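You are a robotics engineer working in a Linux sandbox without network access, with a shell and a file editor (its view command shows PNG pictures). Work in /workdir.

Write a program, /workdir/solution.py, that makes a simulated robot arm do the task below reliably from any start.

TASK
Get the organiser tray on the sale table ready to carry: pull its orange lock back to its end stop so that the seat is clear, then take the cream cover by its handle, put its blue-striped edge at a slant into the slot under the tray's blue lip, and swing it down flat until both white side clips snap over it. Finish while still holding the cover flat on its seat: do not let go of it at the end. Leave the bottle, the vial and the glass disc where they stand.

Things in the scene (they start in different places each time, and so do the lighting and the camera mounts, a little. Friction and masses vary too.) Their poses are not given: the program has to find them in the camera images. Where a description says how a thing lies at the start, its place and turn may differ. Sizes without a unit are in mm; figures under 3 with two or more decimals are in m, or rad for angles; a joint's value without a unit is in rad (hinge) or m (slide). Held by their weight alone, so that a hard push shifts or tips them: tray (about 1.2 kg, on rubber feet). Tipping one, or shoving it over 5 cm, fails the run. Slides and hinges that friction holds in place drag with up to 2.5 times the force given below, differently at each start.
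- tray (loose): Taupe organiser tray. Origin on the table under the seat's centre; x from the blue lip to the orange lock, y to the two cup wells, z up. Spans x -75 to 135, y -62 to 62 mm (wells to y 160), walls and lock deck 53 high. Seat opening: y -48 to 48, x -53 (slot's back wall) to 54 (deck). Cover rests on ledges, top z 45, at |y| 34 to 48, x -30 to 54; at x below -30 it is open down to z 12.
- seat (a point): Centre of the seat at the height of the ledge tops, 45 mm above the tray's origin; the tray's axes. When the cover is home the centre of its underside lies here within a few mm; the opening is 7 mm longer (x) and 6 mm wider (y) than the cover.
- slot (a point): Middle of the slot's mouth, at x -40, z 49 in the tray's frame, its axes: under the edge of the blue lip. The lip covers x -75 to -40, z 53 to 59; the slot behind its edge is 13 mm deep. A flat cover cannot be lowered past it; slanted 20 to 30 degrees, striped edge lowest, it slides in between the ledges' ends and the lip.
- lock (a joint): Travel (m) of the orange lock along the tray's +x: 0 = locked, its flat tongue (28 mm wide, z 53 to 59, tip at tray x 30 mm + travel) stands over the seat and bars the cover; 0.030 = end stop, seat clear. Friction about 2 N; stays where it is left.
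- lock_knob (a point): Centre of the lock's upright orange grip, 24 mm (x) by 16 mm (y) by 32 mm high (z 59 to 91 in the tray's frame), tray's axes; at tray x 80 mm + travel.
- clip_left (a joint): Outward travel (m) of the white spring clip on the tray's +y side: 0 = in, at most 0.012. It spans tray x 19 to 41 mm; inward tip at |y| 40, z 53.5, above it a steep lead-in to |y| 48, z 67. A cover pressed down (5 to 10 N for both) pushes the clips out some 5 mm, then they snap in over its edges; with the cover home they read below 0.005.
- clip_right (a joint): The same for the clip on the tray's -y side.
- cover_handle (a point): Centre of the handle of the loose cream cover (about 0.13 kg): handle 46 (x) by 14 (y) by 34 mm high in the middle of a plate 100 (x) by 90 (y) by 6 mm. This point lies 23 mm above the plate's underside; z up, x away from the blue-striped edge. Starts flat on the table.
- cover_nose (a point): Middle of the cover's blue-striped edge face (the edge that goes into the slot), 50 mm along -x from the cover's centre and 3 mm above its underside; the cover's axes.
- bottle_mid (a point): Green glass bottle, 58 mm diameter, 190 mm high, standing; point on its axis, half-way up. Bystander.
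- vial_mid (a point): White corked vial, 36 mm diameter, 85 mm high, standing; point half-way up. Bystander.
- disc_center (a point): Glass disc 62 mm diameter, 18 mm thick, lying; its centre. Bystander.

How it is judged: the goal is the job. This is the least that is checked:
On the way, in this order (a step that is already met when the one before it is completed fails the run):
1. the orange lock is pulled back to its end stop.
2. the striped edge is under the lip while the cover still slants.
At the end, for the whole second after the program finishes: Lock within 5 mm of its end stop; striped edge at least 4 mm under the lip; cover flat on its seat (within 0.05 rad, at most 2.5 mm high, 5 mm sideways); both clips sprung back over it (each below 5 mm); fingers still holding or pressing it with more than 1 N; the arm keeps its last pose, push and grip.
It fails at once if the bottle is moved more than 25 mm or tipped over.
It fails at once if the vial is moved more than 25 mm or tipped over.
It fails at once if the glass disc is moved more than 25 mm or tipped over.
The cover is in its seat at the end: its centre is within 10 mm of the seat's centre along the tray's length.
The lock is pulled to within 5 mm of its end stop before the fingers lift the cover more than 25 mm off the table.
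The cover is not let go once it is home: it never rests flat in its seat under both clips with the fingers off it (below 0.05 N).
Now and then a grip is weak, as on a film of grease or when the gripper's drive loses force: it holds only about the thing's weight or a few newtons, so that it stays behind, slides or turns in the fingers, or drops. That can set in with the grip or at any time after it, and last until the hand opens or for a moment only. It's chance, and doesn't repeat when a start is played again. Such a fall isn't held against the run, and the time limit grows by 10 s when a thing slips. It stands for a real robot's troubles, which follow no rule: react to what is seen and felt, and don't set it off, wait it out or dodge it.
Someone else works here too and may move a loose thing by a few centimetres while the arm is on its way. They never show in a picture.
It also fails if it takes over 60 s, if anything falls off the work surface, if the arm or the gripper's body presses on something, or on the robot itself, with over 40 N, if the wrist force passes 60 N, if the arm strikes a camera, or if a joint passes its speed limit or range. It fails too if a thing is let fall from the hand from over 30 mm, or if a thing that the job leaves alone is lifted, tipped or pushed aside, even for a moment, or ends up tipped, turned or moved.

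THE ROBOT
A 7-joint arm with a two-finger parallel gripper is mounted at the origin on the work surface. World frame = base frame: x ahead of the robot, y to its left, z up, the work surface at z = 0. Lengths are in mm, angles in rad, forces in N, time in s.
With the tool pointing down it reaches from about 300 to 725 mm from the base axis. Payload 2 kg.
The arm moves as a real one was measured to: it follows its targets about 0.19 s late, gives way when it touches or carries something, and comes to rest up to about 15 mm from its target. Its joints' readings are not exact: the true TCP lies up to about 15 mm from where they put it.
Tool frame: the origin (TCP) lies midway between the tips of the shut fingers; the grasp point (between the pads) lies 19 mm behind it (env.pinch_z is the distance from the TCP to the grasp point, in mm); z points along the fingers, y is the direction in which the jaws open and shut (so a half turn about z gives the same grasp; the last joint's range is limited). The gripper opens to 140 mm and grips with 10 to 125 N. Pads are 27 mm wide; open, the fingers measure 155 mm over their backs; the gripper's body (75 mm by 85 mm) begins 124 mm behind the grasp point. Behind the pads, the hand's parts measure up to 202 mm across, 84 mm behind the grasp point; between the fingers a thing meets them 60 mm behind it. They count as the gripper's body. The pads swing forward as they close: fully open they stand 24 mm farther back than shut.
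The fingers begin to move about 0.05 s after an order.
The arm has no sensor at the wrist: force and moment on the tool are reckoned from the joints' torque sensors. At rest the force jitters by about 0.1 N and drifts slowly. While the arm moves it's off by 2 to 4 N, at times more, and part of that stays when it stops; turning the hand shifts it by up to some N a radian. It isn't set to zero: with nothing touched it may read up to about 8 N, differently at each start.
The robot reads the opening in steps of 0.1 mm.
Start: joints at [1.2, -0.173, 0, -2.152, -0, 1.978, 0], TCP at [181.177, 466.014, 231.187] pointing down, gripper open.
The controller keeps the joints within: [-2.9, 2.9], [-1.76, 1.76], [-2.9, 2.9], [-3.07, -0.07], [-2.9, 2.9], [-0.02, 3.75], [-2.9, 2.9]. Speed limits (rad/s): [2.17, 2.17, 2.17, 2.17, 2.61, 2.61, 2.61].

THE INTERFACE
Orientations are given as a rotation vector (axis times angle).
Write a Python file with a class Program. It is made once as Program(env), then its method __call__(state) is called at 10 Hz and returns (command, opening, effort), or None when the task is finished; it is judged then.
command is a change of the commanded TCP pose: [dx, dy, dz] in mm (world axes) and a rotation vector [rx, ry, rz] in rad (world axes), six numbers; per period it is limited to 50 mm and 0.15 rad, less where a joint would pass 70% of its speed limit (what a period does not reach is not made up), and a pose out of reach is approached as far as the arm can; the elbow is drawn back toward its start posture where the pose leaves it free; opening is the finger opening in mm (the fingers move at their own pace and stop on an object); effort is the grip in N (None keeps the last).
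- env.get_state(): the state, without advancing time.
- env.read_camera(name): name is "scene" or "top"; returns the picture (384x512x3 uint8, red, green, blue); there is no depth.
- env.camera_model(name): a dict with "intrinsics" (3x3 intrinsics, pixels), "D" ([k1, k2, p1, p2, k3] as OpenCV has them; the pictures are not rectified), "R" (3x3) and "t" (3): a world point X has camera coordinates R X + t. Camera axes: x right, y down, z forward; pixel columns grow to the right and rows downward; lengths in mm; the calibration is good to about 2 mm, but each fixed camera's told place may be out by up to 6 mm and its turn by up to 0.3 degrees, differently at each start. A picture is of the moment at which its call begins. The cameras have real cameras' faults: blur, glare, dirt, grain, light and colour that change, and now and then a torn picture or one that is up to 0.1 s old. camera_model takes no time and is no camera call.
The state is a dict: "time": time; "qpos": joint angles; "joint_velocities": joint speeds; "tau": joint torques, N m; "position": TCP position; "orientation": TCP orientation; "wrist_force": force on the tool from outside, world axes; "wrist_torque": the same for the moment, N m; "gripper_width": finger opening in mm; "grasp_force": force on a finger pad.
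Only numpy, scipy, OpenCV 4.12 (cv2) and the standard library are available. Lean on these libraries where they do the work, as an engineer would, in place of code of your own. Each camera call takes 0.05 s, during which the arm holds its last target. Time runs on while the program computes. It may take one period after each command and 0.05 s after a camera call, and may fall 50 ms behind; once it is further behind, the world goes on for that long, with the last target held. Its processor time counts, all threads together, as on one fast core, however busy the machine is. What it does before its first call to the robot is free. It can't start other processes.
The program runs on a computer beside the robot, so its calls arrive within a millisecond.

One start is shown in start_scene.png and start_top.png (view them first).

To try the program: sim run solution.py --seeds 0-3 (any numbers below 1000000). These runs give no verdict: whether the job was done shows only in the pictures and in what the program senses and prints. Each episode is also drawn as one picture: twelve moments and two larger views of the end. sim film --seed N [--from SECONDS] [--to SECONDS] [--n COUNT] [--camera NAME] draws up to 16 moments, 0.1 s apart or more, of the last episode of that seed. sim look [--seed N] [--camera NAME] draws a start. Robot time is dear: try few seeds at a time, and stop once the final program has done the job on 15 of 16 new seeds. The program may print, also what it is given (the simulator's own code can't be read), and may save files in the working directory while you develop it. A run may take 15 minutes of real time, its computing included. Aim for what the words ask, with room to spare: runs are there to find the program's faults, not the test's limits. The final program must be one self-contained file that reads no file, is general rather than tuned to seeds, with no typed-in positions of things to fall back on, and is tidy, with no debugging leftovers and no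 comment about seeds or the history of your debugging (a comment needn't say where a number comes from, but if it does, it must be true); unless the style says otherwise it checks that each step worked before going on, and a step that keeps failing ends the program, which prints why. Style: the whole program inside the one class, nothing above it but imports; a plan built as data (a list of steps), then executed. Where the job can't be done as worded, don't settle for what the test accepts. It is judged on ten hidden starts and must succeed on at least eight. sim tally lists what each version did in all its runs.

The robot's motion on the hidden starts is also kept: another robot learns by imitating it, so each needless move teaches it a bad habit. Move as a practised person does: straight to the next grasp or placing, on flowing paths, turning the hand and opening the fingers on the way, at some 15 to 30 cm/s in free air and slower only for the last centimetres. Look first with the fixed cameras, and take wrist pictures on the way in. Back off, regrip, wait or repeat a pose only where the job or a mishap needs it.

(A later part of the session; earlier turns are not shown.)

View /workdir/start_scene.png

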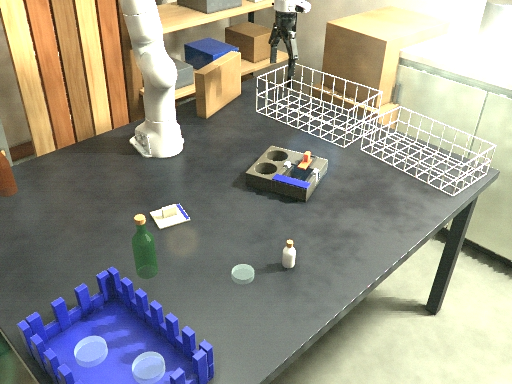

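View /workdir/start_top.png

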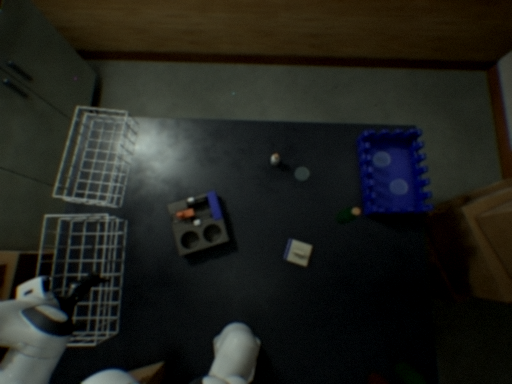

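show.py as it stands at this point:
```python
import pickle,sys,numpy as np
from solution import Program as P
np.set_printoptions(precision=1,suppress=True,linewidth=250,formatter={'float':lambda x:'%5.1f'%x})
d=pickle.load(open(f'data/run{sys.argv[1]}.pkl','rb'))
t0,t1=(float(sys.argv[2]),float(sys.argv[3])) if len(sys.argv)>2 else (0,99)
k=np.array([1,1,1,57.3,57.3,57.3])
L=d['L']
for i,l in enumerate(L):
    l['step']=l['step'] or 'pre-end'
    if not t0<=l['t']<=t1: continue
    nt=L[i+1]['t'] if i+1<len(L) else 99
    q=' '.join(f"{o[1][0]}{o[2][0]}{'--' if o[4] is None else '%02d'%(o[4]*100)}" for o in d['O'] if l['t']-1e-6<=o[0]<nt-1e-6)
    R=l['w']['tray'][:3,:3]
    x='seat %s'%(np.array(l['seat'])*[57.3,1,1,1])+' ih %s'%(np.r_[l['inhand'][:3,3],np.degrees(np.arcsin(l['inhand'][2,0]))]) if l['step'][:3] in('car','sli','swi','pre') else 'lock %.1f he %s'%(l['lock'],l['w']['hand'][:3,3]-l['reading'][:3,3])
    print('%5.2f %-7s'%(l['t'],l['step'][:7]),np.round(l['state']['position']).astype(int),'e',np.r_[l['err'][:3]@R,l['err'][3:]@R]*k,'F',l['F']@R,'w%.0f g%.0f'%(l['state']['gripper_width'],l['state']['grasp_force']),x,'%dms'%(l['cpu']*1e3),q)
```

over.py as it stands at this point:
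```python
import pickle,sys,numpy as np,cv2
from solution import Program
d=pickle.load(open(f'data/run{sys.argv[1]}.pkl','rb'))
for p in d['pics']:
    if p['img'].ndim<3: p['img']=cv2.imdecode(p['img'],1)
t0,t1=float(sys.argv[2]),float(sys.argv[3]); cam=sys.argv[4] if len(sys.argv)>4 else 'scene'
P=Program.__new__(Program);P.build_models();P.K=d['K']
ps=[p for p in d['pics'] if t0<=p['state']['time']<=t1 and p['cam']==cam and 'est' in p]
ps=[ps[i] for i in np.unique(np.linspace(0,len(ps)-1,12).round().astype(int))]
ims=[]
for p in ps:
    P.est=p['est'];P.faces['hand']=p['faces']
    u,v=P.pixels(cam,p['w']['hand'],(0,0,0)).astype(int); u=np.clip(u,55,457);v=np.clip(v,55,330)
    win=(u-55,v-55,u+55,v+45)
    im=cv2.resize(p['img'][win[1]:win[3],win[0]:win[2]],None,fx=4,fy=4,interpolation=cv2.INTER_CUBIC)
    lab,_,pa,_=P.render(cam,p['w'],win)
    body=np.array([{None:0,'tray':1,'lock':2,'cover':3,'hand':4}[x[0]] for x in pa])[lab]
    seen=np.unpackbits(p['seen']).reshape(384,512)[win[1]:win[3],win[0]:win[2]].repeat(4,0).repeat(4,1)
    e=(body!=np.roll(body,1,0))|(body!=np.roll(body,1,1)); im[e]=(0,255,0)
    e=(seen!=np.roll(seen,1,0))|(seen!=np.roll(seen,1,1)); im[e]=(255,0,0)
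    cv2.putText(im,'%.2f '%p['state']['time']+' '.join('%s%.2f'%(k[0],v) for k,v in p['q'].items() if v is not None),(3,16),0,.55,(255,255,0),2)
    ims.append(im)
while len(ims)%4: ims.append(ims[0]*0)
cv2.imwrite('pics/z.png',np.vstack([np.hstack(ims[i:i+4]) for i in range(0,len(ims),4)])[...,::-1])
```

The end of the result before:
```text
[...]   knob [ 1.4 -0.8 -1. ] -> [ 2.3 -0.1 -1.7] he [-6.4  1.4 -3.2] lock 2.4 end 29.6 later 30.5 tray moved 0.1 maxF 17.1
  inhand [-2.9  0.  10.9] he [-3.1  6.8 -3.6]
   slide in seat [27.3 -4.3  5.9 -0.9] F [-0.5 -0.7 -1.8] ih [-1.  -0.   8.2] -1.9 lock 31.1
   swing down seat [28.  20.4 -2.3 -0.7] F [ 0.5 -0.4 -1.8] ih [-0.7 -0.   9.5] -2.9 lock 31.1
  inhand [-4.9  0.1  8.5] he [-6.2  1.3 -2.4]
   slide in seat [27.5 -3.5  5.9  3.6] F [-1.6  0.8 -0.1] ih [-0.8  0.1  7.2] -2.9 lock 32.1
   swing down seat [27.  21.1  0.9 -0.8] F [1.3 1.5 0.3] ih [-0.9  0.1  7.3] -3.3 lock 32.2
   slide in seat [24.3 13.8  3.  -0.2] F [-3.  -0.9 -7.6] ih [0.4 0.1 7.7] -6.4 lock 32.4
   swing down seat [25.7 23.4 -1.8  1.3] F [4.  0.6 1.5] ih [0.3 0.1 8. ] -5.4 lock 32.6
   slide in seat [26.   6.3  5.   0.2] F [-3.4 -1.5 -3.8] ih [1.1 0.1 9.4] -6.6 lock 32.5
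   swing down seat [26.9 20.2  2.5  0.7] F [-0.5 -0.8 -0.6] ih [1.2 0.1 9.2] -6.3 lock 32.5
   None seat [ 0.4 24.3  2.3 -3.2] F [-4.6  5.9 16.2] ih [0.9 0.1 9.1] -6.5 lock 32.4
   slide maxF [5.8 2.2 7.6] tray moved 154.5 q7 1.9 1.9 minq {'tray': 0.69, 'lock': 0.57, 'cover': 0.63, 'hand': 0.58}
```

```bash
cd /workdir; python3 show.py 6 9 22 | cut -c1-30,74-240; python3 show.py 4 4 7 | cut -c1-200; python3 over.py 6 10 20
```

View /workdir/pics/z.png

```text
 9.09 reach c [ 562 -200   21][  0.4  -0.7   0.8] w54 g0 lock 31.2 he [ -3.4   6.5  -3.7] 36ms tt89 tl87 tc--
 9.24 grip co [ 560 -199   16][ -0.7  -0.6   0.3] w54 g0 lock 31.2 he [ -3.8   6.5  -3.6] 52ms st84 sl71 sc72 sh65
 9.39 grip co [ 560 -197   14][ -1.3  -0.8   0.1] w44 g0 lock 31.2 he [ -3.8   6.5  -3.6] 2ms 
 9.49 grip co [ 561 -196   14][ -1.4  -0.9   0.1] w19 g0 lock 31.2 he [ -3.8   6.5  -3.6] 2ms 
 9.59 grip co [ 562 -196   15][ -1.3  -1.6  -0.6] w11 g79 lock 31.2 he [ -3.8   6.6  -3.6] 2ms 
 9.69 carry c [ 562 -196   14][  0.0   0.0   0.0] w11 g80 seat [  0.0  87.1 -43.1 -354.3] ih [ -2.9   0.0  10.9   0.5] 71ms st85 sl75 sc72 sh59
 9.84 carry c [ 562 -196   15][  0.0   0.0   0.0] w11 g80 seat [ -0.0  88.5 -43.0 -354.3] ih [ -2.9   0.0  10.9   0.5] 3ms 
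 9.94 carry c [ 561 -197   15][  0.0   0.0   0.0] w11 g79 seat [ -0.1  90.7 -43.5 -355.2] ih [ -2.9   0.0  10.9   0.5] 34ms tt89 tl87 tc--
10.09 carry c [ 564 -201   22][  0.0   0.0   0.0] w11 g79 seat [  0.2  90.5 -40.6 -358.5] ih [ -2.9   0.0  10.9   0.5] 5ms 
10.19 carry c [ 564 -200   34][  0.0   0.0   0.0] w11 g79 seat [  0.0  92.2 -28.7 -358.4] ih [ -2.6   0.0  10.8   0.5] 60ms st84 sl72 sc60 sh56
10.34 carry c [ 566 -192   68][  0.0   0.0   0.0] w11 g79 seat [  0.2  93.6   8.5 -350.8] ih [ -2.6   0.0  10.8   0.5] 3ms 
10.44 carry c [ 564 -182   90][  0.0   0.0   0.0] w11 g79 seat [  0.6 100.8  36.0 -339.1] ih [ -2.5   0.0  10.8   0.5] 47ms st84 sl72 sc52 sh53
10.59 carry c [ 560 -162  119][  0.0   0.0   0.0] w11 g79 seat [  1.0 123.1  72.0 -312.2] ih [ -2.5   0.0  10.8   0.5] 4ms 
10.69 carry c [ 557 -144  131][  0.0   0.0   0.0] w11 g79 seat [  1.9 139.5  90.0 -285.3] ih [ -2.5   0.0  10.8   0.5] 38ms tt89 tl88 tc--
10.84 carry c [ 551 -105  137][  0.0   0.0   0.0] w11 g79 seat [  4.0 153.6 106.8 -232.0] ih [ -2.5   0.0  10.8   0.5] 4ms 
10.94 carry c [546 -78 137] e 0.0   0.0   0.0] w11 g79 seat [  5.9 154.6 113.4 -196.8] ih [ -0.7   0.0   8.8   0.3] 46ms st84 sl76 sc65 sh79
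11.09 carry c [538 -37 137] e 0.0   0.0   0.0] w11 g79 seat [  8.7 149.4 116.4 -143.8] ih [ -0.7   0.0   8.8   0.3] 3ms 
11.19 carry c [533 -11 138] e 0.0   0.0   0.0] w11 g79 seat [ 11.1 140.2 118.0 -113.0] ih [ -1.2   0.0   9.0  -0.1] 62ms st81 sl71 sc77 sh73
11.34 carry c [525  31 143] e 0.0   0.0   0.0] w11 g79 seat [ 14.2 117.1 117.4 -69.9] ih [ -1.2   0.0   9.0  -0.1] 3ms 
11.44 carry c [521  57 147] e 0.0   0.0   0.0] w11 g79 seat [ 16.3  98.1 115.4 -47.3] ih [ -1.2   0.0   9.0  -0.1] 50ms tt85 tl85 tc--
11.59 carry c [516  97 150] e 0.0   0.0   0.0] w11 g79 seat [ 20.7  60.6 106.9 -21.5] ih [ -0.1   0.0   8.3  -1.2] 67ms st74 sl69 sc78 sh64
11.74 carry c [512 132 147] e 0.0   0.0   0.0] w11 g79 seat [ 23.5  32.6  89.8  -8.0] ih [ -1.9  -0.0   9.5  -1.2] 51ms st79 sl72 sc73 sh68
11.89 carry c [508 158 140] e 0.0   0.0   0.0] w11 g79 seat [ 24.9  12.1  72.5  -1.5] ih [ -1.9  -0.0   9.5  -1.2] 31ms tt-- tl-- tc--
12.04 carry c [504 177 135] e 0.0   0.0   0.0] w11 g79 seat [ 26.1  -3.9  58.3   2.1] ih [ -1.8  -0.0   9.3  -1.2] 53ms st81 sl71 sc81 sh75
12.19 carry c [502 189 128] e 0.0   0.0   0.0] w11 g79 seat [ 26.9 -11.9  46.1   3.0] ih [ -1.6   0.0   9.1  -1.3] 53ms st81 sl75 sc82 sh79
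12.34 carry c [503 194 117] e 0.0   0.0   0.0] w11 g79 seat [ 27.0 -11.7  34.2   2.5] ih [ -1.6   0.0   9.1  -1.3] 30ms tt-- tl-- tc--
12.49 carry c [504 196 105] e 0.0   0.0   0.0] w11 g79 seat [ 27.2  -8.2  22.7   1.1] ih [ -1.3   0.0   8.7  -1.5] 51ms st79 sl75 sc79 sh74
12.64 carry c [505 196  95] e 0.8  -0.7  -1.0] w11 g79 seat [ 27.2  -4.3  13.6   0.8] ih [ -1.1   0.0   8.4  -1.5] 56ms st77 sl71 sc73 sh74
12.79 carry c [504 197  90] e 0.7  -0.6  -1.5] w11 g79 seat [ 27.0  -2.5   9.4   1.1] ih [ -1.1   0.0   8.4  -1.5] 32ms tt-- tl-- tc--
12.94 carry c [505 198  90] e 0.3  -0.5  -1.4] w11 g79 seat [ 27.1  -3.6   8.9   0.5] ih [ -1.1  -0.0   8.3  -1.6] 59ms st79 sl73 sc74 sh74
13.09 carry c [506 199  91] e 0.5  -0.4  -2.0] w11 g79 seat [ 27.2  -4.8   8.5  -0.5] ih [ -1.1  -0.0   8.2  -1.7] 64ms st78 sl73 sc73 sh76
13.24 carry c [506 200  90] e 0.5  -0.7  -1.7] w11 g79 seat [ 27.2  -5.0   7.7  -1.1] ih [ -1.1  -0.0   8.2  -1.7] 30ms tt-- tl-- tc--
13.39 slide i [506 200  88] e 0.5  -0.7  -1.8] w11 g79 seat [ 27.3  -4.3   5.9  -0.9] ih [ -1.0  -0.0   8.2  -1.9] 65ms st79 sl75 sc73 sh76
13.54 slide i [506 199  86] e 0.5  -0.7  -1.7] w11 g79 seat [ 27.4  -3.3   4.3  -0.5] ih [ -0.9  -0.0   8.1  -2.0] 52ms st77 sl62 sc71 sh77
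13.69 slide i [506 199  84] e 0.5  -0.6  -1.5] w11 g79 seat [ 27.3  -1.4   2.4  -0.5] ih [ -0.9  -0.0   8.1  -2.0] 29ms tt-- tl-- tc--
13.84 slide i [506 196  80] e 0.1  -0.4  -1.3] w11 g79 seat [ 27.3   2.7   0.9  -0.7] ih [ -0.9  -0.0   8.0  -2.1] 51ms st80 sl73 sc68 sh74
13.99 slide i [506 190  77] e 0.2  -0.4  -1.9] w11 g79 seat [ 27.2   9.1   0.3  -1.1] ih [ -0.9  -0.0   7.9  -2.1] 66ms st77 sl70 sc58 sh70
14.14 slide i [506 184  73] e 0.1  -0.4  -1.8] w11 g79 seat [ 27.2  15.9  -0.0  -1.1] ih [ -0.9  -0.0   7.9  -2.1] 31ms tt-- tl-- tc--
14.29 swing d [505 180  71] e 0.5  -0.4  -1.8] w11 g79 seat [ 28.0  20.4  -2.3  -0.7] ih [ -0.7  -0.0   9.5  -2.9] 55ms st75 sl68 sc62 sh71
14.44 swing d [505 180  71] e 1.3  -0.4  -1.5] w11 g79 seat [ 27.9  21.5  -2.5  -0.6] ih [ -0.9  -0.0   9.7  -2.8] 63ms st75 sl67 sc63 sh73
14.59 swing d [504 179  70] e 2.9  -0.2   0.3] w11 g79 seat [ 27.5  22.1  -2.5  -0.7] ih [ -0.9  -0.0   9.7  -2.8] 33ms tt-- tl-- tc--
14.74 swing d [504 180  69] e 1.3  -0.9   1.5] w11 g80 seat [ 24.9  22.5  -2.9  -0.8] ih [ -0.9  -0.0   9.6  -2.9] 68ms st77 sl60 sc62 sh66
14.89 swing d [504 182  68] e 1.0  -1.1   0.7] w11 g79 seat [ 19.8  22.5  -1.4  -0.6] ih [ -0.7  -0.0   9.3  -2.8] 70ms st78 sl63 sc66 sh63
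15.04 swing d [504 184  67] e 0.2  -0.6   0.3] w11 g79 seat [ 14.3  22.4   0.8  -0.1] ih [ -0.7  -0.0   9.3  -2.8] 35ms tt75 tl-- tc--
15.19 swing d [505 185  64] e 0.3  -0.3   0.3] w11 g79 seat [  8.9  24.1   0.5  -0.6] ih [ -1.0  -0.0   9.5  -2.4] 74ms st80 sl69 sc77 sh81
15.34 swing d [505 186  61] e 0.2   0.1   3.2] w11 g80 seat [  4.0  23.9   1.3  -1.9] ih [ -0.9   0.0   8.7  -1.7] 77ms st79 sl71 sc70 sh79
15.49 swing d [506 186  60] e 2.4   1.0   9.6] w11 g81 seat [  0.7  24.3   1.6  -2.3] ih [ -0.9   0.0   8.8  -1.7] 39ms tt68 tl-- tc71
15.64 swing d [506 186  60] e 2.8   2.5  10.2] w11 g81 seat [ -0.1  24.1   3.0  -2.5] ih [ -0.6   0.0   8.6  -2.1] 75ms st80 sl70 sc75 sh80
15.79 swing d [506 186  60] e 2.6   2.9  11.0] w11 g81 seat [ -0.1  24.0   3.1  -2.4] ih [ -0.4   0.0   8.7  -2.3] 76ms st80 sl76 sc73 sh80
15.94 swing d [506 186  60] e 3.4   3.3  12.8] w11 g81 seat [ -0.3  24.1   3.2  -2.5] ih [ -0.4   0.0   8.7  -2.3] 44ms tt69 tl-- tc72
16.09 swing d [506 186  60] e 4.0   3.7  14.4] w11 g81 seat [ -0.3  23.9   3.3  -2.6] ih [ -0.2   0.1   8.8  -2.4] 70ms st80 sl71 sc74 sh79
16.24 swing d [506 186  60] e 3.8   2.9  15.3] w11 g81 seat [ -0.3  23.7   3.3  -2.6] ih [  0.0   0.1   8.8  -2.5] 78ms st81 sl76 sc75 sh79
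16.39 swing d [506 186  60] e 4.0   3.0  15.8] w11 g81 seat [ -0.4  23.8   3.4  -2.7] ih [  0.0   0.1   8.8  -2.5] 39ms tt68 tl-- tc71
16.54 swing d [506 186  60] e 4.1   3.0  16.5] w11 g82 seat [  4.3  28.7   3.8  -2.6] ih [ -5.2   0.1   6.9  -7.2] 74ms st81 sl74 sc78 sh81
16.69 swing d [506 186  60] e 4.1   2.5  17.8] w11 g82 seat [  5.6  29.0   2.2  -2.5] ih [ -5.2   0.1   8.1  -8.5] 89ms st83 sl70 sc72 sh78
16.84 swing d [506 186  60] e 4.2   2.2  19.0] w11 g82 seat [  5.6  29.0   2.2  -2.5] ih [ -5.2   0.1   8.1  -8.5] 43ms tt72 tl-- tc73
16.99 swing d [506 186  60] e 4.2   2.0  20.2] w11 g82 seat [  5.8  29.0   2.0  -2.4] ih [ -5.0   0.1   8.3  -8.8] 68ms st81 sl74 sc73 sh81
17.14 swing d [506 186  60] e 4.1   1.7  21.3] w11 g82 seat [  6.2  29.0   1.7  -2.4] ih [ -4.9   0.1   8.5  -9.2] 72ms st82 sl72 sc74 sh82
17.29 swing d [506 186  60] e 4.1   1.5  22.5] w11 g82 seat [  6.2  29.1   1.7  -2.4] ih [ -5.0   0.1   8.5  -9.2] 35ms tt70 tl-- tc72
17.44 swing d [506 186  60] e 4.1   1.3  23.7] w11 g82 seat [  6.3  29.1   1.7  -2.4] ih [ -4.9   0.1   8.5  -9.3] 70ms st80 sl71 sc72 sh74
17.59 carry c [506 186  59] e 0.0   0.0   0.0] w11 g83 seat [  6.3  29.2   1.6  -2.4] ih [ -4.9   0.1   8.5  -9.3] 4ms 
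17.69 carry c [506 186  60] e 0.0   0.0   0.0] w11 g83 seat [  6.4  28.4   1.0  -3.6] ih [ -4.7   0.1   8.5  -9.4] 67ms st80 sl73 sc65 sh69
17.84 carry c [506 186  60] e 0.0   0.0   0.0] w11 g80 seat [  6.4  28.2   1.6  -3.9] ih [ -4.7   0.1   8.5  -9.4] 4ms 
17.94 carry c [505 186  62] e 0.0   0.0   0.0] w11 g79 seat [  6.3  27.5   3.4  -3.2] ih [ -4.7   0.1   8.5  -9.4] 46ms tt74 tl-- tc75
18.09 carry c [498 185  70] e 0.0   0.0   0.0] w11 g78 seat [  5.4  31.8  12.3 -12.2] ih [ -4.5   0.1   8.3  -9.4] 110ms st75 sl56 sc45 sh58
18.29 carry c [497 190 100] e 0.0   0.0   0.0] w11 g79 seat [  7.8  23.0  40.1  -9.4] ih [ -4.2   0.1   8.5  -9.4] 96ms st16 sl56 sc32 sh56
18.44 carry c [501 201 131] e 0.0   0.0   0.0] w11 g79 seat [ 16.3  -9.1  56.6 -10.4] ih [  1.5   0.1  11.2 -13.1] 81ms tt17 tl-- tc80
18.59 carry c [497 207 155] e 0.0   0.0   0.0] w11 g78 seat [ 22.4 -29.8  69.0  -6.1] ih [  1.5   0.1  11.2 -13.1] 82ms st08 sl35 sc40 sh59
18.74 carry c [489 197 156] e 0.0   0.0   0.0] w11 g79 seat [ 25.0 -24.3  70.1   1.2] ih [  1.6   0.1  11.2 -13.1] 96ms st13 sl43 sc48 sh61
18.89 carry c [483 189 139] e 0.0   0.0   0.0] w11 g79 seat [ 25.9 -10.5  57.2   5.5] ih [  1.6   0.1  11.2 -13.1] 76ms tt46 tl-- tc--
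19.04 carry c [480 191 123] e 0.0   0.0   0.0] w11 g80 seat [ 13.6 -36.9  48.3  -4.3] ih [  1.3   0.1   6.3   0.1] 159ms st14 st74 sl58 sc70 sh67
19.28 carry c [483 201 111] e 0.0   0.0   0.0] w11 g80 seat [ 15.5 -44.3  28.3  -0.5] ih [ -1.3   0.1   7.7  -1.1] 73ms st81 sl64 sc69 sh73
19.43 carry c [485 206 105] e 0.0   0.0   0.0] w11 g80 seat [ 19.6 -49.4  13.8   1.2] ih [ -1.3   0.1   7.7  -1.1] 34ms tt89 tl-- tc--
19.58 carry c [484 188  96] e 1.6   0.6  -1.2] w11 g80 seat [ 23.8 -31.9   5.7   1.3] ih [ -1.3   0.1   7.2  -1.7] 55ms st81 sl52 sc71 sh77
19.73 carry c [486 163  90] e 3.2   0.2  -0.4] w11 g80 seat [ 26.5  -8.8   6.9  -3.9] ih [ -1.1   0.1   7.2  -2.1] 55ms st81 sl64 sc79 sh81
19.88 carry c [486 150  88] e 0.6  -0.1  -1.8] w11 g79 seat [ 26.9   3.6  10.2  -5.9] ih [ -1.1   0.1   7.2  -2.1] 34ms tt78 tl-- tc--
20.03 carry c [485 152  91] e 1.2   0.5   0.0] w11 g79 seat [ 27.6  -0.4  11.3  -4.7] ih [ -0.8   0.1   7.3  -2.5] 55ms st81 sl76 sc80 sh78
20.18 carry c [484 157  95] e 0.8   0.5  -0.2] w11 g79 seat [ 27.8  -5.6  12.4  -3.1] ih [ -0.8   0.1   7.3  -2.6] 65ms st81 sl74 sc80 sh78
20.33 carry c [482 161  97] e 1.4   0.8   0.1] w11 g80 seat [ 27.9 -10.3  12.3  -0.8] ih [ -0.8   0.1   7.3  -2.6] 37ms tt89 tl-- tc--
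20.48 carry c [480 163  96] e 1.2   0.9   0.1] w11 g80 seat [ 28.0 -11.1  10.5   2.3] ih [ -0.7   0.1   7.2  -2.7] 61ms st80 sl71 sc81 sh79
20.63 carry c [478 162  93] e 1.8   0.8   0.2] w11 g80 seat [ 27.8  -8.1   9.0   4.2] ih [ -0.8   0.1   7.2  -2.7] 59ms st82 sl68 sc82 sh77
20.78 carry c [478 160  90] e 1.6   0.9   0.2] w11 g80 seat [ 27.6  -5.5   7.7   4.3] ih [ -0.8   0.1   7.2  -2.7] 47ms tt92 tl-- tc--
20.93 slide i [479 159  88] e 1.6   0.8  -0.1] w11 g80 seat [ 27.5  -3.5   5.9   3.6] ih [ -0.8   0.1   7.2  -2.9] 55ms st83 sl75 sc79 sh81
21.08 slide i [479 159  86] e 1.3   0.4  -0.4] w11 g80 seat [ 27.4  -2.5   4.5   3.0] ih [ -0.8   0.1   7.2  -3.0] 55ms st80 sl70 sc81 sh80
21.23 slide i [480 158  84] e 1.5   0.3  -0.3] w11 g80 seat [ 27.3  -0.9   3.3   2.6] ih [ -0.8   0.1   7.2  -3.0] 30ms tt90 tl-- tc--
21.38 slide i [479 155  82] e 1.1  -0.1  -0.0] w11 g80 seat [ 27.3   2.5   2.2   2.6] ih [ -0.8   0.1   7.3  -3.2] 47ms st83 sl76 sc80 sh72
21.53 slide i [479 150  78] e 1.3   1.2  -0.2] w11 g80 seat [ 27.2   8.8   1.4   1.9] ih [ -0.9   0.1   7.3  -3.3] 62ms st79 sl67 sc76 sh73
21.68 slide i [479 143  74] e 1.1   0.1  -0.5] w11 g80 seat [ 27.0  16.8   1.0   0.4] ih [ -0.9   0.1   7.3  -3.3] 31ms tt89 tl-- tc--
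21.83 swing d [479 139  72] e 1.3   1.5   0.3] w11 g80 seat [ 27.0  21.1   0.9  -0.8] ih [ -0.9   0.1   7.3  -3.3] 46ms st79 sl67 sc74 sh74
21.98 swing d [479 139  72] e 0.4   1.1   0.2] w11 g80 seat [ 27.0  21.1   0.7  -0.8] ih [ -1.0   0.1   7.3  -3.3] 54ms st78 sl67 sc73 sh74
 4.01 grip lo [527 204  67] e [ -0.5   1.3   0.8   0.1   0.2   0.1] F [  1.5  -2.2   0.4] w19 g0 lock 6.2 he [ -1.6  -1.0   0.6] 2ms 
 4.11 grip lo [527 204  67] e [ -2.3   3.3   2.7   0.2   0.4   0.1] F [ -1.2   0.8   4.8] w13 g70 lock 6.2 he [ -1.6  -1.0   0.6] 2ms 
 4.21 pull lo [527 204  67] e [ -1.6   3.0  -2.4   0.1   0.5   0.2] F [ -1.5   0.5   4.3] w13 g70 lock 6.2 he [ -3.8   0.3  -1.6] 57ms tt91 tl85 tc90
 4.36 pull lo [527 205  67] e [ -1.6   2.9  -2.6   0.0   0.6   0.2] F [ -1.9   0.3   5.0] w13 g70 lock 6.4 he [ -3.9   0.4  -1.9] 76ms st79 sl84 sc93 sh74
 4.51 pull lo [528 206  67] e [ -1.4   1.9  -1.4   0.0   0.7   0.1] F [ -2.3  -0.9   8.9] w13 g71 lock 6.6 he [ -4.0   0.6  -2.1] 63ms st82 sl78 sc94 sh71
 4.66 pull lo [528 209  67] e [ -0.4   0.7  -0.9   0.2   0.8  -0.1] F [ -2.4  -2.0   9.9] w13 g71 lock 10.7 he [ -4.1   0.7  -2.1] 39ms tt89 tl76 tc90
 4.81 pull lo [530 213  67] e [  1.2  -0.0  -0.7   0.2   0.8  -0.2] F [ -3.1  -1.8  10.2] w13 g71 lock 15.1 he [ -4.1   0.6  -2.4] 68ms st81 sl76 sc95 sh72
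 4.96 pull lo [532 220  67] e [  0.4  -0.5  -0.5   0.3   0.8  -0.2] F [ -2.7  -0.7  11.1] w13 g71 lock 22.7 he [ -4.1   0.5  -3.0] 66ms st79 sl65 sc95 sh76
 5.11 pull lo [534 228  67] e [ -2.3  -0.9  -0.5   0.5   0.9  -0.2] F [ -2.0   0.0  10.9] w13 g71 lock 30.0 he [ -4.1   0.5  -3.0] 45ms tt82 tl69 tc90
 5.26 pull lo [534 228  67] e [  0.9  -1.0   0.1   0.3   0.2  -0.2] F [ -4.9   1.4  11.7] w13 g71 lock 25.3 he [ -4.1   0.4  -3.0] 59ms st82 sl72 sc94 sh72
 5.41 pull lo [534 228  67] e [  2.2  -1.0   0.4   0.1   0.0  -0.1] F [ -4.7   2.1  12.0] w13 g71 lock 25.1 he [ -4.1   0.3  -2.9] 59ms st81 sl67 sc94 sh71
 5.56 pull lo [534 228  67] e [  2.2  -0.9   0.4  -0.0  -0.0  -0.1] F [ -5.1   2.4  11.9] w13 g71 lock 24.6 he [ -4.1   0.3  -2.9] 49ms tt84 tl72 tc92
 5.71 pull lo [534 228  67] e [  2.2  -0.8   0.3  -0.1  -0.1  -0.1] F [ -5.5   2.5  11.9] w13 g71 lock 24.6 he [ -4.1   0.2  -2.9] 58ms st78 sl64 sc94 sh74
 5.86 pull lo [534 228  67] e [  2.2  -0.8   0.3  -0.1  -0.1  -0.1] F [ -5.8   2.6  11.9] w13 g71 lock 22.8 he [ -4.1   0.1  -2.8] 56ms st80 sl68 sc93 sh71
 6.01 pull lo [534 228  67] e [  0.0   0.0   0.0   0.0   0.0   0.0] F [ -6.1   2.7  11.9] w13 g71 lock 22.7 he [ -4.1   0.1  -2.8] 47ms tt84 tl73 tc92
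 6.16 pull lo [534 228  67] e [  0.0   0.1  -0.0  -0.0  -0.0   0.0] F [ -6.3   3.2  11.7] w13 g71 lock 22.7 he [ -4.0  -0.0  -2.8] 65ms st80 sl69 sc94 sh72
 6.31 reach l [534 228  67] e [  0.2   0.2  -0.3  -0.1   0.1   0.1] F [ -2.8   3.2   5.3] w13 g70 lock 22.7 he [ -4.1   0.0  -2.8] 3ms 
 6.41 reach l [534 228  67] e [  0.4  -0.0   0.1  -0.2   0.1   0.1] F [  0.0   0.0   0.0] w23 g0 lock 23.8 he [ -4.0  -0.1  -2.8] 72ms st82 sl78 sc94 sh79
 6.56 reach l [533 229  66] e [ -0.8  -1.2   0.7  -0.3   0.2   0.0] F [  0.0   0.0   0.0] w54 g0 lock 25.1 he [ -4.1  -0.1  -2.8] 50ms tt81 tl91 tc92
 6.71 reach l [534 231  68] e [ -2.9  -1.0   6.4  -0.2   0.4  -0.1] F [  0.0   0.0   0.0] w54 g0 lock 26.4 he [ -4.0  -0.2  -2.9] 66ms st79 sl83 sc94 sh83
 6.86 reach l [539 234  80] e [ -7.5   2.9  12.1   0.4   1.0  -0.1] F [  0.7  -0.2  -0.1] w54 g0 lock 27.0 he [ -4.0  -0.3  -2.8] 83ms st81 sl81 sc94 sh87
```

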